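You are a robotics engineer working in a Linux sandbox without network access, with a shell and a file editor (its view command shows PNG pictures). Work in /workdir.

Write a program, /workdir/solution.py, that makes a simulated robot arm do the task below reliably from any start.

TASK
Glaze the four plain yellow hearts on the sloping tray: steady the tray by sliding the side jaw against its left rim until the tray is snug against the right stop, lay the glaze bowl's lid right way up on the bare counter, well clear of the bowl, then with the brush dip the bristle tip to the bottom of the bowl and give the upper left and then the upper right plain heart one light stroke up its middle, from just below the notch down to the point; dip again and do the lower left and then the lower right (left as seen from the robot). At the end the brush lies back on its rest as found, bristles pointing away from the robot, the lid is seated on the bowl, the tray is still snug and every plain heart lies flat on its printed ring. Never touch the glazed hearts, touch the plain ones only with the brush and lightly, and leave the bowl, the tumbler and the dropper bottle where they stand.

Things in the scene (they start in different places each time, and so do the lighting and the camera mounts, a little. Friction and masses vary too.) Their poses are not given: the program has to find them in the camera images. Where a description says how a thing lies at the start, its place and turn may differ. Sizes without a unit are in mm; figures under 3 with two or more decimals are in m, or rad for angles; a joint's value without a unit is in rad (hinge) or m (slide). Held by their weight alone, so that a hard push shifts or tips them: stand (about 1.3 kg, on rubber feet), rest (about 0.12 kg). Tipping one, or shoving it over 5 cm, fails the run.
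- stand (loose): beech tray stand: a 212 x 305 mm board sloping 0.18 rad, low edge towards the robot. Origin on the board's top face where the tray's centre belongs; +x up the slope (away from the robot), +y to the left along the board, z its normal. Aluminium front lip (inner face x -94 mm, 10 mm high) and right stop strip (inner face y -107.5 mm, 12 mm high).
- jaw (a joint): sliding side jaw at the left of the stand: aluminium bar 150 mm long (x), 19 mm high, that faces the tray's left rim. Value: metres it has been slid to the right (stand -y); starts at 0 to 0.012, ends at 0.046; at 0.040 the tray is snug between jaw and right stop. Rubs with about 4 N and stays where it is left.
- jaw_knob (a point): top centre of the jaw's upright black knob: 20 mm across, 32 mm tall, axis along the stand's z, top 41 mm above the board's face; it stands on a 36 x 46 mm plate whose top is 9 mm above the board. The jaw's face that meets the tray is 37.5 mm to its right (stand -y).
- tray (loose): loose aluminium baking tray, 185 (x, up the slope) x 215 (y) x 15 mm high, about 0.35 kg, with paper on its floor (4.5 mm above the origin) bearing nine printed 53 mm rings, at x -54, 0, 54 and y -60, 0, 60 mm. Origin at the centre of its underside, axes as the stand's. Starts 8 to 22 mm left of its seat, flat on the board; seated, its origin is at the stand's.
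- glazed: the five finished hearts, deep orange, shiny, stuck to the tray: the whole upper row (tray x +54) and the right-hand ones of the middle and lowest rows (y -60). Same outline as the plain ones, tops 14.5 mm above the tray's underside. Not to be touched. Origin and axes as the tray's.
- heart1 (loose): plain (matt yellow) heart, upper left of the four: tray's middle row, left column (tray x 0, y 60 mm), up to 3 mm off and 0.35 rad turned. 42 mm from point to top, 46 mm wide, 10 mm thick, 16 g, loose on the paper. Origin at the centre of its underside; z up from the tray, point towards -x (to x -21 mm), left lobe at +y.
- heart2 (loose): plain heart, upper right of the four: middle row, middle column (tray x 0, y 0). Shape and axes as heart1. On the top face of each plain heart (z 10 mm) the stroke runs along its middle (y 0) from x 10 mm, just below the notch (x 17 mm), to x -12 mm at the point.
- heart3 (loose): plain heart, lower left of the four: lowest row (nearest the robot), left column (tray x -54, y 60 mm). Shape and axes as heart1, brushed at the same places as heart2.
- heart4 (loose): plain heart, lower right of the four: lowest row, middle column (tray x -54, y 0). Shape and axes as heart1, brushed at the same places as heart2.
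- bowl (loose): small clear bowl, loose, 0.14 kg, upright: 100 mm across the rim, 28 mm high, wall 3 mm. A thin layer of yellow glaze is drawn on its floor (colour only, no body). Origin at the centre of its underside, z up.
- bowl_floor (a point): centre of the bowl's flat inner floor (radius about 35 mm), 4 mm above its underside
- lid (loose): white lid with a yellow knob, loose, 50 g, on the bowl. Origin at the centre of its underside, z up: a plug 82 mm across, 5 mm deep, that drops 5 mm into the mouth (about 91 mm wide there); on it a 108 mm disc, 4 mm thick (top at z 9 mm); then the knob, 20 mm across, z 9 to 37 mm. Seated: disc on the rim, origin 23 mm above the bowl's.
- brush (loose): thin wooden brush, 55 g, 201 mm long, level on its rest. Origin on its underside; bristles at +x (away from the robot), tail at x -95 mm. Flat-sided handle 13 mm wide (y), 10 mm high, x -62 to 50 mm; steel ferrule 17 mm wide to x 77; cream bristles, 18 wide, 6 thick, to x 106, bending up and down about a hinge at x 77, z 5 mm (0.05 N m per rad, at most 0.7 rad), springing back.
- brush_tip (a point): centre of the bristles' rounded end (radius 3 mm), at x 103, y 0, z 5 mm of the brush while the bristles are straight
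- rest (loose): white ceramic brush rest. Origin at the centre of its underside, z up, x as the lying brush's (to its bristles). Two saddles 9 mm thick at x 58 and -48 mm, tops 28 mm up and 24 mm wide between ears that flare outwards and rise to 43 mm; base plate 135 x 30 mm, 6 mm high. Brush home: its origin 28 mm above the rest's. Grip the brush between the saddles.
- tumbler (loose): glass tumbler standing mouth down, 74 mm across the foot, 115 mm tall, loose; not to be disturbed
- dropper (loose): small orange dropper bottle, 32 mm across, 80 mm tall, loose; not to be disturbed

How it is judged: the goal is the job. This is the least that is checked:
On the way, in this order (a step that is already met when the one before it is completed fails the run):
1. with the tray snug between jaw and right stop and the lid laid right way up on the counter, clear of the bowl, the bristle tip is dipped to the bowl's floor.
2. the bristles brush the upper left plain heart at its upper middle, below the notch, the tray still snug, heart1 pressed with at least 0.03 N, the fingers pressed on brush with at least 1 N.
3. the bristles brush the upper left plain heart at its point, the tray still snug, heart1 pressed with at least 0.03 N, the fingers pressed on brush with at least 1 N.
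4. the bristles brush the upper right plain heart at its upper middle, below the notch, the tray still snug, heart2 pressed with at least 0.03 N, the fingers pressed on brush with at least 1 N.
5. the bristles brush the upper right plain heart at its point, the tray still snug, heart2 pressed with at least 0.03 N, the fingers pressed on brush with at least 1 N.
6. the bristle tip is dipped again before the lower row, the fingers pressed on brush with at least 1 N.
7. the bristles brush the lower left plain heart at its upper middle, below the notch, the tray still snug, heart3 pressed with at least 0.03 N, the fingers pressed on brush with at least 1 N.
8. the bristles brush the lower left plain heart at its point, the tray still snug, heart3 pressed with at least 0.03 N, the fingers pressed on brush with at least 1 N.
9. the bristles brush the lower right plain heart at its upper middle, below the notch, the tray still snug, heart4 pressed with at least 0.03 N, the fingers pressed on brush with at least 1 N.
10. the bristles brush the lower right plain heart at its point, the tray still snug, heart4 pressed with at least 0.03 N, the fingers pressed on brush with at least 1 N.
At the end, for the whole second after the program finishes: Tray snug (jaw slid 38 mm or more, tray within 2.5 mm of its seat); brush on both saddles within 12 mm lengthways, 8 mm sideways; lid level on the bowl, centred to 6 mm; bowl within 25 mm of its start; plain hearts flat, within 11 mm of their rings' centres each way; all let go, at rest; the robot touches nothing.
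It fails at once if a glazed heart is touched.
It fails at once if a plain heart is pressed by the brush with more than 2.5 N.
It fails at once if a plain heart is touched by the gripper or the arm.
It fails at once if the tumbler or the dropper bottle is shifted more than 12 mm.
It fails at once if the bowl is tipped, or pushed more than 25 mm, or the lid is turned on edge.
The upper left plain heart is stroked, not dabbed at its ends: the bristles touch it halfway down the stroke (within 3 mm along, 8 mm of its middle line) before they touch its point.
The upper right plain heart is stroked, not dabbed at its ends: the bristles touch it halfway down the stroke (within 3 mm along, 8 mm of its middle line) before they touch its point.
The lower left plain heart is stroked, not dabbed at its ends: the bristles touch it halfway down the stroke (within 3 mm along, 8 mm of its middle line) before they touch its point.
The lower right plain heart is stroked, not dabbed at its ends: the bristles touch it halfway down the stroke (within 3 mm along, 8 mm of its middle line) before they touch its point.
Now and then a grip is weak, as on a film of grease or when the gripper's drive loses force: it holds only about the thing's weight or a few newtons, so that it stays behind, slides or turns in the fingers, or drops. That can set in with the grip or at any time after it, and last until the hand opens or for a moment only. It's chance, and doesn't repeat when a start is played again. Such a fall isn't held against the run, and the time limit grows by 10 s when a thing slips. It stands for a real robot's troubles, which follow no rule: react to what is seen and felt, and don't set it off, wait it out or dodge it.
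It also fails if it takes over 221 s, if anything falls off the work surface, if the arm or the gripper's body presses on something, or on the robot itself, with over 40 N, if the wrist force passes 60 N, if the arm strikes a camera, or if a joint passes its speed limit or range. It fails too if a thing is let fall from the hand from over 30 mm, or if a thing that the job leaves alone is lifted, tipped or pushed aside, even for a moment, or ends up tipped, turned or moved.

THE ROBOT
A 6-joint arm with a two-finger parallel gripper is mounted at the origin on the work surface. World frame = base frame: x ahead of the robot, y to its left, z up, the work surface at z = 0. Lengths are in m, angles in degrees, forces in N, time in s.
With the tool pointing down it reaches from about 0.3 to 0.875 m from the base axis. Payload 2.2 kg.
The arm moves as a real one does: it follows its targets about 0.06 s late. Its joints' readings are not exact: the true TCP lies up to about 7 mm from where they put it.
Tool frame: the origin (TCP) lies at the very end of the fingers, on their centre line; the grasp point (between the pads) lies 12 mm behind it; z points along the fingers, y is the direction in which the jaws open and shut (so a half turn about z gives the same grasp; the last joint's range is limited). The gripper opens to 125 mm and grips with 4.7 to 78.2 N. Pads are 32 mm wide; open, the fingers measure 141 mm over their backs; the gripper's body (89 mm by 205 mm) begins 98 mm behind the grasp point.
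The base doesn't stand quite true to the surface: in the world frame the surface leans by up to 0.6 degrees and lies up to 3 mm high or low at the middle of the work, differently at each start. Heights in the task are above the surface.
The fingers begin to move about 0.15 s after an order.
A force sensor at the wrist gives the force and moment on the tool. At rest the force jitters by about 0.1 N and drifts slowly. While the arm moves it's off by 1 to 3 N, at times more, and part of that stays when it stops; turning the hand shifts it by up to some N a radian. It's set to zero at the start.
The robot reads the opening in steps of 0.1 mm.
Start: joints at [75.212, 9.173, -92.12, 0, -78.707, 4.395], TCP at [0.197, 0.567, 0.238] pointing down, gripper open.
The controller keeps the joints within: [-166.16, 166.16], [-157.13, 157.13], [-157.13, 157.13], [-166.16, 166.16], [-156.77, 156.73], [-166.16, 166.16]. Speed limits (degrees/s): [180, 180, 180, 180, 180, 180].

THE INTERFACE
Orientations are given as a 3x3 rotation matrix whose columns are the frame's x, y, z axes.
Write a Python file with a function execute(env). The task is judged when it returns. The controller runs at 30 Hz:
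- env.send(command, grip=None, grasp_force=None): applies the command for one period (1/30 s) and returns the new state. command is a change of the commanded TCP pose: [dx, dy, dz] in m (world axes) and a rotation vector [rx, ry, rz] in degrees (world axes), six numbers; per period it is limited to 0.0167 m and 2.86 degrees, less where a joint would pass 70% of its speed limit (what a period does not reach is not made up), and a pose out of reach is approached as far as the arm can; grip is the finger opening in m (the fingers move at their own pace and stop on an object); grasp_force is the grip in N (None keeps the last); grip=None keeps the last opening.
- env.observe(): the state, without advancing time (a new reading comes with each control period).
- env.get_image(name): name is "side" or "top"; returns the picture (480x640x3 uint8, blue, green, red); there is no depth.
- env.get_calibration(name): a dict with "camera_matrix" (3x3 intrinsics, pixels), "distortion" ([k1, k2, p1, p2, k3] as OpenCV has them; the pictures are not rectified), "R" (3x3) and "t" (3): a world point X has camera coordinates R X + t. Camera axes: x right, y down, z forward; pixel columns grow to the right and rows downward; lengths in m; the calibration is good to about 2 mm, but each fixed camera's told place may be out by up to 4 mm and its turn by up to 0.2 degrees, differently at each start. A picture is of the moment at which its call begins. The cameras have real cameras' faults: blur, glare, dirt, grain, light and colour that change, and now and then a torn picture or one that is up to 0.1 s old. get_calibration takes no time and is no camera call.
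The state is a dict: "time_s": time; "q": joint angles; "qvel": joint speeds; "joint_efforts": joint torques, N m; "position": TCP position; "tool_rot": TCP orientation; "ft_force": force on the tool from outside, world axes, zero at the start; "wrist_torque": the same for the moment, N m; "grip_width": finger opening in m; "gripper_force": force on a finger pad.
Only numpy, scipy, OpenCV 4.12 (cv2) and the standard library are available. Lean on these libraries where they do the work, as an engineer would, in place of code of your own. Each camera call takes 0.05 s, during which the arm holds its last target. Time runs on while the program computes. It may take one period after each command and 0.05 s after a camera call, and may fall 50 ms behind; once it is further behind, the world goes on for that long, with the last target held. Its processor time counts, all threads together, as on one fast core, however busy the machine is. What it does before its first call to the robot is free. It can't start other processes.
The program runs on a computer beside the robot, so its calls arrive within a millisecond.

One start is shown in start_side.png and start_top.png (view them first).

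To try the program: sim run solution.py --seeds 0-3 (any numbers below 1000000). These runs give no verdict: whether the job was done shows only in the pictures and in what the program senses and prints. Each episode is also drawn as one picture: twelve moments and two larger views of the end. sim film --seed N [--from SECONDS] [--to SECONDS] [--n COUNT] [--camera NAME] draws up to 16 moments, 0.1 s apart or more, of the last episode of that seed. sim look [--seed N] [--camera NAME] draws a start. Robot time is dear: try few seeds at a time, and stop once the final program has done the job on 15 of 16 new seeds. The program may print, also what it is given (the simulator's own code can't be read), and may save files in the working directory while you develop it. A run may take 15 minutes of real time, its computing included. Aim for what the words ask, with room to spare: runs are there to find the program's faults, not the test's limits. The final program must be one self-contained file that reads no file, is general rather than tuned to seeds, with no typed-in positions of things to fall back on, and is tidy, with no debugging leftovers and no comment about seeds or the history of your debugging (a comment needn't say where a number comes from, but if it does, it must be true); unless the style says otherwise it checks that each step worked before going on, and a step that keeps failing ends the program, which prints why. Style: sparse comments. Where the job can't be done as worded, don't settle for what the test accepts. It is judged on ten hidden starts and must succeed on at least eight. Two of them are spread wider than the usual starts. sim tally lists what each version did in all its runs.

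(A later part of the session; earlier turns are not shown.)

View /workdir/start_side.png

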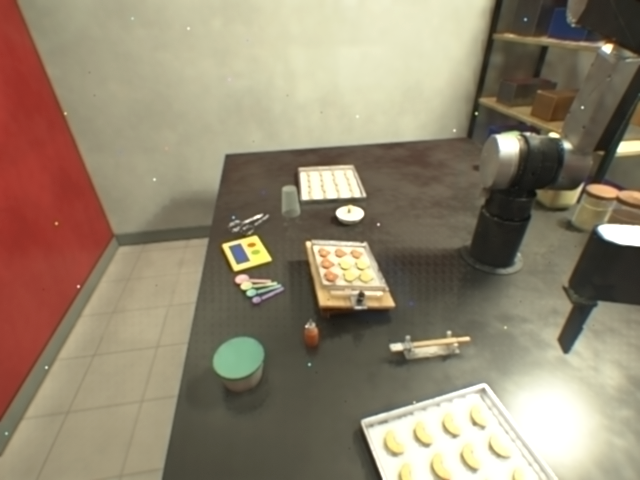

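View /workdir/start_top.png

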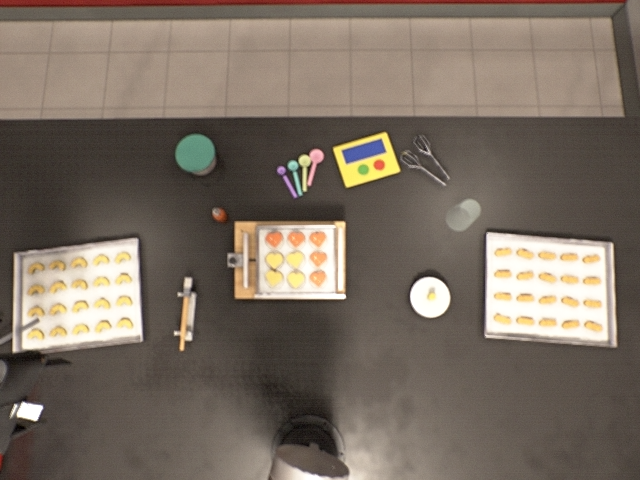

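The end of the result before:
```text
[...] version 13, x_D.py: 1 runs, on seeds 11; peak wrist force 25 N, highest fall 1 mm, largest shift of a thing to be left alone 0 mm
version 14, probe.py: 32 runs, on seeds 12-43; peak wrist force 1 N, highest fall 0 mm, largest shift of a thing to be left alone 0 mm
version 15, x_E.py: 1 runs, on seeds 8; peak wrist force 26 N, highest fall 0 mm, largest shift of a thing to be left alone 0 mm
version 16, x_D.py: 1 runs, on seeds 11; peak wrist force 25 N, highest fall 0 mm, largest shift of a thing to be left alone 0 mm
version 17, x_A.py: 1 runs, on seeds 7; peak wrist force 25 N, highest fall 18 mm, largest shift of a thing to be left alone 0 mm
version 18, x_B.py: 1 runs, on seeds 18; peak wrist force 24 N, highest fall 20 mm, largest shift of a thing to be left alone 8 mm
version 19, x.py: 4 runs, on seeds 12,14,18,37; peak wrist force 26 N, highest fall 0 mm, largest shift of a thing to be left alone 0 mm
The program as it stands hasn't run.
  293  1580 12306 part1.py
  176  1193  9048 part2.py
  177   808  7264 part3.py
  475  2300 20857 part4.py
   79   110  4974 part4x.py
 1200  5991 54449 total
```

```bash
cd /workdir && cat > t19.py <<'E'
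import pickle,numpy as np,sys
np.set_printoptions(precision=2,suppress=True,linewidth=190)
for n in sys.argv[1:]:
    L=pickle.load(open(f'data/run{n}.pkl','rb'))['L']
    ks=[i for i in range(1,len(L)) if L[i]['grip_width']>.0215>=L[i-1]['grip_width']>.0185 and L[i-8]['gripper_force']>3 and L[i-8]['grip_width']>.018]
    print(n,ks)
    for k in ks[:1]:
      for s in L[k-16:k+12]: print(round(s['time_s'],2),s['position']*1e3,s['ft_force'],s['wrist_torque'],round(s['grip_width']*1e3,1),round(s['gripper_force'],3))
E
python3 t19.py 14 18 37; grep -n "lid" log
```

```text
14 [1199, 3919]
42.81 [ 443.44 -214.54    8.71] [ 0.29 -0.04  0.81] [ 0.03 -0.03  0.01] 19.8 8.525
42.84 [ 443.39 -214.52    8.27] [ 0.3  -0.08  0.84] [ 0.03 -0.03 -0.01] 19.8 8.525
42.88 [ 443.34 -214.51    7.84] [ 0.48 -0.26  0.8 ] [ 0.02 -0.   -0.01] 19.8 8.524
42.91 [ 443.3  -214.49    7.41] [0.16 0.04 0.59] [-0.   -0.04  0.01] 19.8 8.524
42.94 [ 443.26 -214.48    6.98] [0.14 0.01 0.84] [ 0.   -0.02  0.01] 19.8 8.524
42.98 [ 443.23 -214.47    6.56] [ 0.08 -0.1   0.84] [ 0.01 -0.02 -0.01] 19.8 8.525
43.01 [ 443.2  -214.46    6.15] [ 0.07 -0.08  0.78] [ 0.01 -0.02 -0.02] 19.8 8.524
43.04 [ 443.18 -214.46    5.73] [-0.15 -0.1   0.7 ] [ 0.01 -0.02 -0.02] 19.8 8.525
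43.08 [ 443.24 -214.48    5.63] [-1.11  0.61  2.86] [ 0.11  0.2  -0.02] 19.8 7.827
43.11 [ 443.58 -214.62    5.58] [-0.67  0.97  7.42] [ 0.18  0.15 -0.  ] 19.8 10.043
43.14 [ 443.94 -214.74    5.57] [-0.53  1.51  9.29] [0.27 0.12 0.01] 19.8 9.903
43.17 [ 444.12 -214.8     5.58] [0.3  1.   8.61] [ 0.21 -0.01  0.01] 19.9 8.937
43.21 [ 444.11 -214.8     5.58] [0.49 0.57 6.99] [ 0.11 -0.11 -0.  ] 19.9 8.125
43.24 [ 444.11 -214.8     5.59] [0.55 0.59 6.52] [ 0.08 -0.11 -0.  ] 19.9 8.133
43.27 [ 444.11 -214.8     5.59] [0.52 0.7  6.71] [ 0.15 -0.09  0.01] 19.8 8.378
43.31 [ 444.08 -214.78    5.59] [0.17 0.55 7.14] [ 0.24 -0.12 -0.01] 20.8 3.458
43.34 [ 444.12 -214.56    5.59] [0.44 1.53 6.72] [ 0.32 -0.08  0.  ] 25.8 3.303
43.38 [ 444.17 -214.47    5.59] [0.84 2.41 6.02] [ 0.36 -0.11 -0.01] 32.9 2.905
43.41 [ 444.11 -214.61    5.59] [0.61 1.72 6.9 ] [ 0.33 -0.1  -0.  ] 39.4 3.447
43.44 [ 444.08 -214.68    5.58] [0.48 1.35 7.75] [ 0.31 -0.1   0.01] 42.6 3.878
43.48 [ 444.12 -214.58    5.58] [0.64 1.63 7.59] [ 0.31 -0.09 -0.01] 44.3 3.765
43.51 [ 444.14 -214.53    5.59] [0.68 1.82 7.09] [ 0.32 -0.09  0.  ] 45.1 3.465
43.54 [ 444.11 -214.6     5.59] [0.75 1.56 7.04] [ 0.3  -0.09  0.02] 45.6 3.401
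43.58 [ 444.1  -214.63    5.58] [0.64 1.62 7.16] [ 0.3  -0.11  0.01] 45.8 3.537
43.61 [ 444.11 -214.6     5.58] [0.63 1.47 7.21] [ 0.27 -0.08 -0.01] 45.9 3.586
43.64 [ 444.12 -214.58    5.58] [0.68 1.69 7.24] [ 0.32 -0.1   0.  ] 45.9 3.601
43.67 [ 444.13 -214.57    5.59] [0.82 1.88 7.23] [ 0.36 -0.13 -0.  ] 46.0 3.619
43.71 [ 444.13 -214.56    5.59] [0.65 1.79 7.28] [ 0.34 -0.1   0.01] 46.0 3.592
18 [1218, 3989]
43.51 [ 332.22 -317.84    9.19] [ 0.68 -0.39  0.6 ] [-0.01 -0.03 -0.03] 19.8 8.885
43.54 [ 332.19 -317.82    8.76] [ 0.8  -0.22  0.61] [-0.01 -0.03 -0.04] 19.8 8.885
43.58 [ 332.15 -317.79    8.33] [ 0.9  -0.16  0.45] [-0.02 -0.03 -0.02] 19.8 8.885
43.61 [ 332.12 -317.77    7.9 ] [ 0.71 -0.41  0.42] [-0.04 -0.02 -0.02] 19.8 8.885
43.64 [ 332.09 -317.75    7.48] [ 0.54 -0.37  0.52] [-0.02 -0.02 -0.02] 19.8 8.884
43.67 [ 332.06 -317.73    7.06] [ 0.63 -0.35  0.5 ] [-0.02 -0.02 -0.03] 19.8 8.885
43.71 [ 332.04 -317.72    6.65] [ 0.61 -0.29  0.62] [-0.02 -0.04  0.  ] 19.8 8.885
43.74 [ 332.03 -317.7     6.24] [ 0.59 -0.18  0.64] [-0.02 -0.03 -0.01] 19.8 8.885
43.77 [ 332.02 -317.69    5.83] [ 0.59 -0.48  0.52] [-0.05 -0.02 -0.03] 19.8 8.885
43.81 [ 331.99 -317.71    5.44] [ 0.34 -0.25  4.28] [ 0.05 -0.08 -0.03] 19.8 11.533
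43.84 [ 332.17 -317.86    5.46] [0.06 0.1  4.02] [ 0.15  0.04 -0.01] 19.8 8.808
43.88 [ 332.33 -318.02    5.45] [ 0.58 -0.32  3.76] [-0.01 -0.05 -0.01] 19.8 9.011
43.91 [ 332.31 -317.99    5.46] [ 0.9  -0.59  2.35] [-0.07 -0.13 -0.02] 19.8 8.356
43.94 [ 332.24 -317.88    5.47] [ 0.58 -0.16  2.34] [-0.06 -0.09 -0.03] 19.8 8.653
43.98 [ 332.24 -317.89    5.47] [ 0.64 -0.29  2.02] [-0.   -0.08 -0.03] 19.8 8.766
44.01 [ 332.2  -317.93    5.48] [ 0.33 -0.58  2.22] [-0.13  0.04 -0.04] 20.8 1.233
44.04 [ 332.18 -317.97    5.49] [ 0.55 -0.58  2.18] [-0.11  0.02 -0.02] 25.7 1.339
44.08 [ 332.19 -318.01    5.52] [ 0.37 -0.85  2.41] [-0.14  0.05 -0.03] 32.9 1.374
44.11 [ 332.26 -317.96    5.56] [ 0.58 -0.51  1.86] [-0.09 -0.01 -0.02] 39.4 1.014
44.14 [ 332.24 -317.94    5.57] [ 0.53 -0.44  1.92] [-0.09  0.02 -0.03] 42.7 1.069
44.17 [ 332.18 -317.92    5.59] [ 0.44 -0.59  1.3 ] [-0.11 -0.02 -0.02] 44.4 0.776
44.21 [ 332.09 -317.83    5.59] [ 0.41 -0.41  1.16] [-0.1  -0.03 -0.03] 45.2 0.736
44.24 [ 332.04 -317.74    5.6 ] [ 0.71 -0.3   0.68] [-0.07 -0.02 -0.03] 45.6 0.516
44.27 [ 332.   -317.68    5.6 ] [ 0.76 -0.38  0.5 ] [-0.1   0.   -0.04] 45.8 0.428
44.31 [ 331.97 -317.61    5.61] [ 0.69 -0.34  0.18] [-0.09 -0.01 -0.02] 45.9 0.31
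44.34 [ 331.95 -317.55    5.62] [ 0.78 -0.43  0.07] [-0.07 -0.   -0.02] 46.0 0.224
44.38 [ 331.93 -317.5     5.62] [ 0.78 -0.35 -0.07] [-0.05 -0.02 -0.04] 46.0 0.137
44.41 [ 331.91 -317.47    5.63] [ 0.8  -0.31 -0.23] [-0.05 -0.02 -0.02] 46.0 0.071
37 [1165, 3869]
41.61 [ 395.09 -256.2    15.13] [ 0.41  0.35 -0.41] [ 0.   -0.02  0.02] 19.4 24.987
41.64 [ 395.09 -256.2    14.73] [ 0.68  0.33 -0.34] [-0.01 -0.02  0.01] 19.4 24.988
41.67 [ 395.08 -256.2    14.32] [ 0.69  0.2  -0.4 ] [-0.01 -0.01  0.01] 19.4 24.988
41.71 [ 395.08 -256.2    13.92] [ 0.59  0.21 -0.25] [-0.02 -0.    0.01] 19.4 24.988
41.74 [ 395.07 -256.2    13.52] [ 0.68  0.33 -0.33] [-0.02 -0.02  0.01] 19.4 24.988
41.77 [ 395.07 -256.2    13.12] [ 0.78  0.28 -0.48] [-0.03 -0.01 -0.  ] 19.4 24.988
41.81 [ 395.07 -256.2    12.72] [ 0.68  0.17 -0.29] [-0.02 -0.02  0.02] 19.4 24.987
41.84 [ 395.07 -256.19   12.31] [ 0.65  0.2  -0.41] [-0.02  0.    0.  ] 19.4 24.988
41.88 [ 395.12 -256.23   12.13] [-0.15  0.83  1.87] [ 0.06  0.14 -0.01] 19.4 24.994
41.91 [ 395.31 -256.38   12.12] [-0.36  0.94  6.01] [0.19 0.22 0.01] 19.4 24.991
41.94 [ 395.34 -256.41   12.1 ] [-0.86  1.82  9.49] [0.35 0.36 0.  ] 19.4 24.991
41.98 [ 395.38 -256.45   12.09] [-0.65  1.56  8.94] [0.3  0.35 0.01] 19.6 19.989
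42.01 [ 395.38 -256.45   12.1 ] [-0.59  1.16  7.25] [0.17 0.26 0.01] 19.6 19.992
42.04 [ 395.38 -256.44   12.1 ] [-0.49  1.04  6.74] [0.16 0.26 0.  ] 19.6 19.991
42.08 [ 395.38 -256.45   12.11] [-0.47  1.2   6.93] [0.2  0.28 0.01] 19.6 19.992
42.11 [ 395.58 -256.49   12.01] [0.55 0.33 1.15] [-0.03 -0.01 -0.01] 20.6 0.0
42.14 [ 395.29 -256.29   11.6 ] [ 0.81 -0.09  0.32] [-0.04 -0.06  0.01] 25.5 0.0
42.17 [ 394.7  -256.03   11.31] [ 0.05  0.27 -0.41] [-0.01  0.03  0.02] 32.6 0.0
42.21 [ 394.64 -256.     11.34] [-0.14  0.55  0.08] [0.02 0.07 0.02] 39.2 0.0
42.24 [ 395.1  -256.19   11.5 ] [ 1.34  0.17 -0.03] [-0.04 -0.07  0.01] 42.6 0.0
42.27 [ 395.18 -256.26   11.62] [1.   0.32 0.53] [-0.03 -0.04  0.01] 44.3 0.0
42.31 [ 395.03 -256.24   11.54] [0.74 0.07 0.17] [-0.04 -0.04 -0.  ] 45.1 0.0
42.34 [ 394.81 -256.06   11.37] [ 0.63  0.38 -0.04] [-0.02  0.01  0.03] 45.6 0.0
42.38 [ 394.74 -256.01   11.32] [ 0.55  0.4  -0.14] [0.01 0.   0.02] 45.8 0.0
42.41 [ 394.87 -256.11   11.43] [0.55 0.11 0.15] [-0.01 -0.02  0.01] 45.9 0.0
42.44 [ 395.09 -256.24   11.57] [0.88 0.02 0.23] [-0.04 -0.03  0.01] 46.0 0.0
42.48 [ 395.12 -256.23   11.64] [0.75 0.22 0.34] [-0.02 -0.04  0.03] 46.0 0.0
42.51 [ 395.02 -256.17   11.63] [0.62 0.44 0.1 ] [-0.02 -0.01  0.01] 46.0 0.0
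4:    0.0 stand [550.88  24.93  -0.13  24.04   3.85] lid [ 583.63 -276.5 ] rest [456.54 387.34  -0.34] place [ 417. -276.]
7:    47.0 lid [ 417.39 -275.69] bowl [ 583.63 -276.5 ] off [ 4.8  -3.43  1.69] True
23:    125.3 lid [ 417.39 -275.7 ] bowl [ 583.38 -278.37] off [ 4.8  -3.43  1.69] True
24:    141.9 lid [ 584.01 -278.34] bowl [ 583.4  -278.37] off [ 4.8  -3.43  1.69] True
33:    0.0 stand [528.55   7.34   0.15  22.01  -3.78] lid [ 608.96 -199.29] rest [419.14 248.14   0.17] place [ 444. -216.]
36:    47.7 lid [ 440.61 -227.89] bowl [ 608.96 -199.29] off [ 0.99 -1.32  3.45] True
52:    126.2 lid [ 440.6  -227.89] bowl [ 609.28 -199.07] off [ 0.99 -1.32  3.45] True
53:    142.6 lid [ 609.24 -199.03] bowl [ 609.29 -199.07] off [ 0.99 -1.32  3.45] True
62:    0.0 stand [605.54 -55.15  -0.17  17.97   1.86] lid [ 502.25 -321.52] rest [455.92 287.05   0.23] place [ 336. -321.]
65:    48.8 lid [ 342.85 -309.8 ] bowl [ 502.25 -321.52] off [ 4.36 -3.17  2.88] True
81:    128.4 lid [ 342.92 -309.8 ] bowl [ 501.66 -322.37] off [ 4.36 -3.17  2.88] True
82:    145.2 lid [ 502.39 -324.01] bowl [ 501.66 -322.37] off [ 4.36 -3.17  2.88] True
91:    0.0 stand [537.52 -44.48   0.08  20.02   2.35] lid [ 564.39 -262.01] rest [361.76 373.26   0.05] place [ 399. -261.]
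94:    46.6 lid [ 399.75 -261.29] bowl [ 564.39 -262.01] off [ 4.5  -4.52  3.15] True
110:    124.3 lid [ 399.77 -261.3 ] bowl [ 565.44 -263.55] off [ 4.5  -4.52  3.15] True
111:    141.0 lid [ 565.25 -264.37] bowl [ 565.45 -263.54] off [ 4.5  -4.52  3.15] True
```

```bash
cd /workdir && python3 - <<'E'
p=open('part3.py').read()
p=p.replace('''    def bend_bristles(self''','''    def set_down(self, distance, what, **options):
        """Lower the held thing until it lands, then ease off so that the opening fingers do not drag it."""
        contact = self.touch(-UP, distance, what, **options)
        self.move(shifted(contact, 0.8 * UP))
        self.wait(0.1)
        return contact

    def bend_bristles(self''')
open('part3.py','w').write(p)
p=open('part4.py').read()
p=p.replace('''arm.touch(-UP, 34, "the lid's place", speed=12.0)''','''arm.set_down(34, "the lid's place", speed=12.0)''')
p=p.replace('''arm.touch(-UP, 32, "the rest", limit=1.0)''','''arm.set_down(32, "the rest", limit=1.0)''')
p=p.replace('''if gap > (7 if stopped else 3) or jaw + gap < JAW_SNUG - 5:''','''if gap > (7 if stopped else 3) or jaw + gap < JAW_SNUG - (8 if stopped else 5):''')
open('part4.py','w').write(p)
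E
grep -h -A1 stopped alllogs | grep stand | tail -30; sed -n 28,60p log
```

```text
    26.1 stand [471.12  32.6   -0.2   -1.73  39.99] off [ 7.03 -0.52 -0.51] hearts [ 2.27  1.06  0.31 -3.96  0.87  0.22 -0.5  -1.27 -0.35 -3.35  1.47  0.06]
    26.9 stand [591.85 116.22   0.18   1.57  39.37] off [0.54 4.45 4.01] hearts [-4.33 -0.06 -0.07  0.14 -1.75 -0.27 -1.65 -2.56  0.14 -2.7   0.16  0.34]
    25.9 stand [580.86 -81.43  -0.17  -2.38  40.4 ] off [ 8.79 -5.03  3.5 ] hearts [-1.66  2.07 -0.05 -1.14  1.54  0.33 -1.25  1.25 -0.15 -3.01  4.22 -0.11]
    27.3 stand [558.31 -17.76   0.03  -0.39  40.58] off [ 4.37 -5.77  5.67] hearts [-5.56 -0.92 -0.06 -2.63  1.25 -0.09 -1.47  1.06 -0.35  1.11 -0.76  0.31]
    26.9 stand [471.13  32.61  -0.2   -1.78  40.04] off [ 7.05 -0.42 -0.51] hearts [ 2.21  1.17  0.3  -3.93  0.9   0.22 -0.43 -1.32 -0.34 -3.45  1.53  0.06]
    26.8 stand [591.83 116.27   0.18   1.48  39.37] off [0.53 4.41 4.01] hearts [-4.4  -0.01 -0.08  0.14 -1.78 -0.26 -1.66 -2.45  0.15 -2.67  0.14  0.35]
    25.9 stand [580.9  -81.43  -0.17  -2.33  40.38] off [ 8.81 -4.97  3.5 ] hearts [-1.62  1.94 -0.05 -1.19  1.67  0.32 -1.29  1.21 -0.14 -2.93  4.08 -0.1 ]
    26.7 stand [558.3  -17.72   0.03  -0.48  40.59] off [ 4.37 -5.83  5.67] hearts [-5.64 -0.79 -0.07 -2.79  1.07 -0.08 -1.54  1.08 -0.34  1.09 -0.77  0.32]
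    26.7 stand [558.33 -17.75   0.03  -0.41  40.58] off [ 4.35 -5.78  5.67] hearts [-5.64 -1.11 -0.06 -2.81  1.14 -0.08 -1.36  1.03 -0.34  1.   -0.7   0.31]
    27.1 stand [557.94  16.97  -0.17   2.55  38.93] off [ 0.92 -3.55  1.4 ] hearts [ 0.56  2.32 -0.06  2.63  3.6   0.47  3.16 -1.52  0.14  3.59  1.97  0.06]
    27.0 stand [583.98  26.97  -0.09  -1.24  41.96] off [ 2.99 -3.37  2.67] hearts [ 2.9  -0.96 -0.05  2.71  1.73 -0.09 -0.24 -0.55  0.02 -2.09  1.37  0.11]
    26.4 stand [570.37  99.48  -0.05   2.37  38.9 ] off [ 1.05 -2.17  1.03] hearts [-2.32 -4.18 -0.37  3.02  0.87 -0.32 -1.36  0.99  0.09 -2.45 -2.91  0.16]
    27.3 stand [550.33  24.87  -0.13   4.91  37.21] off [ 4.73 -3.56  3.74] hearts [ 1.86 -2.8  -0.37 -3.21  1.4   0.01  2.23 -2.36  0.16  1.98  3.39 -0.29]
    27.8 stand [527.65   6.9    0.14   3.44  32.24] off [ 0.83 -1.8   4.87] hearts [-0.15  0.34  0.12  0.71 -0.51 -0.22  0.38  1.63 -0.    1.91 -0.49  0.12]
    27.9 stand [605.93 -54.97  -0.17   2.8   39.94] off [ 3.83 -3.99  1.13] hearts [-4.37 -0.86  0.33  1.24  2.24  0.37  0.7  -1.29 -0.25  0.52  3.46  0.43]
    27.3 stand [537.08 -44.7    0.08  -1.29  41.2 ] off [ 4.57 -4.37  6.28] hearts [-3.8   0.18 -0.19 -3.24 -0.1  -0.16  0.76 -3.64 -0.16  0.22 -2.15  0.11]
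    q3 min -133 q6 -12 99
    /workdir/data/r_1799218873585.pkl
seed 14: ran (145.68 s, 3.47 s of it while the program computed)
  peaks (forces smoothed over 0.04 s; joint_speed as a share of its limit): {'wrist_N': 25.7, 'joint_speed': 0.42}
  printed:
    0.0 stand [528.55   7.34   0.15  22.01  -3.78] lid [ 608.96 -199.29] rest [419.14 248.14   0.17] place [ 444. -216.]
    20.1 stopped True
    27.8 stand [527.65   6.9    0.14   3.44  32.24] off [ 0.83 -1.8   4.87] hearts [-0.15  0.34  0.12  0.71 -0.51 -0.22  0.38  1.63 -0.    1.91 -0.49  0.12]
    47.7 lid [ 440.61 -227.89] bowl [ 608.96 -199.29] off [ 0.99 -1.32  3.45] True
    view [-185.   60.  111.]
    57.4 picked [0.17 2.07 6.5 ] [ 0.4 12. ]
    68.0 bend 5.7 surface err -0.8 60.1:[ 1.1  1.6 -0.1]
    76.8 bend 6.7 surface err 1.4 71.4:[ 1.1  1.5 -0.2]
          drag 0.006 Fn 0.38
    84.4 bend 6.7 surface err 2.6 
          drag 0.008 Fn 0.26
    96.8 bend 5.7 surface err -0.6 88.9:[ 1.1  1.2 -0.3]
    105.5 bend 6.9 surface err 1.4 100.2:[ 1.1  1.3 -0.4]
          drag 0.007 Fn 0.53
    113.4 bend 6.7 surface err 0.7 
          drag 0.006 Fn 0.53
    123.7 laid True True
    126.2 seen [ 1.14 -0.84 -2.75  2.62 -0.01] contrast 1.05
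    126.2 returned 118.0:[ 1.1  1.6 -0.1]
    126.2 lid [ 440.6  -227.89] bowl [ 609.28 -199.07] off [ 0.99 -1.32  3.45] True
    142.6 lid [ 609.24 -199.03] bowl [ 609.29 -199.07] off [ 0.99 -1.32  3.45] True
    end hearts moved [-0.02 -0.08  0.01 -0.02 -0.1  -0.02 -0.   -0.17  0.01 -0.17 -0.16  0.  ] stand [-0.18 -0.03 -0.    0.06 -4.35] rest [ 0.31  0.52 -0.  ]
    done
    
    q3 min -143 q6 -15 58
    /workdir/data/r_1799218873608.pkl
seed 18: ran (148.08 s, 3.3 s of it while the program computed)
  peaks (forces smoothed over 0.04 s; joint_speed as a share of its limit): {'wrist_N': 24.33, 'joint_speed': 0.38}
```

```bash
cd /workdir && cat t1.py | head -40; python3 - <<'E'
import pickle,cv2,numpy as np
d=pickle.load(open('data/run14.pkl','rb'))
S=[s for s in d['S'] if s['tag']=='look']
cv2.imwrite('pics/a.png',np.hstack([cv2.resize(s['top'][100:380,180:500],None,fx=2.5,fy=2.5,interpolation=cv2.INTER_CUBIC) for s in S[:2]]))
E
```

View /workdir/pics/a.png

```text
import pickle,time,sys
exec(''.join(open(f'part{k}.py').read() for k in (1,2,3,4)))
np.set_printoptions(precision=2,suppress=True,linewidth=190)
class Env:
    def __init__(s,i): s.d=pickle.load(open(f'data/s{i}.pkl','rb'));s.k=0
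    def get_calibration(s,n): return s.d[n+'_cal']
    def get_image(s,n): s.k+=1;return s.d[n][s.k%8]
    def observe(s): return s.d['s']
def overlay(cam,parts,c,w,h,k=5):
    u=cam.project(np.array(c,float)).astype(int)-[w//2,h//2]
    im=cv2.resize(cv2.getRectSubPix(np.clip(cam.image,0,255).astype(np.uint8),(w,h),(float(u[0]+(w-1)/2),float(u[1]+(h-1)/2))),None,fx=k,fy=k,interpolation=cv2.INTER_CUBIC)
    for n,p in parts:
        if 'side' in n: continue
        cv2.polylines(im,[cv2.convexHull(np.rint((cam.project(p)-u+.5)*k-.5).astype(np.int32))],True,(255,60,0),1)
    return im
class REnv:
    def __init__(s,i): s.d=pickle.load(open(f'data/run{i}.pkl','rb'))
    def get_calibration(s,n): return s.d[n+'_cal']
def load(i):
    e=REnv(i);top,side=Camera(e,'top'),Camera(e,'side')
    for s in e.d['S']:
        if s['top'] is not None: top.image=s['top'].astype(np.float32)
        side.image=s['side'].astype(np.float32);side.t=s['side_t'];yield s,top,side
```

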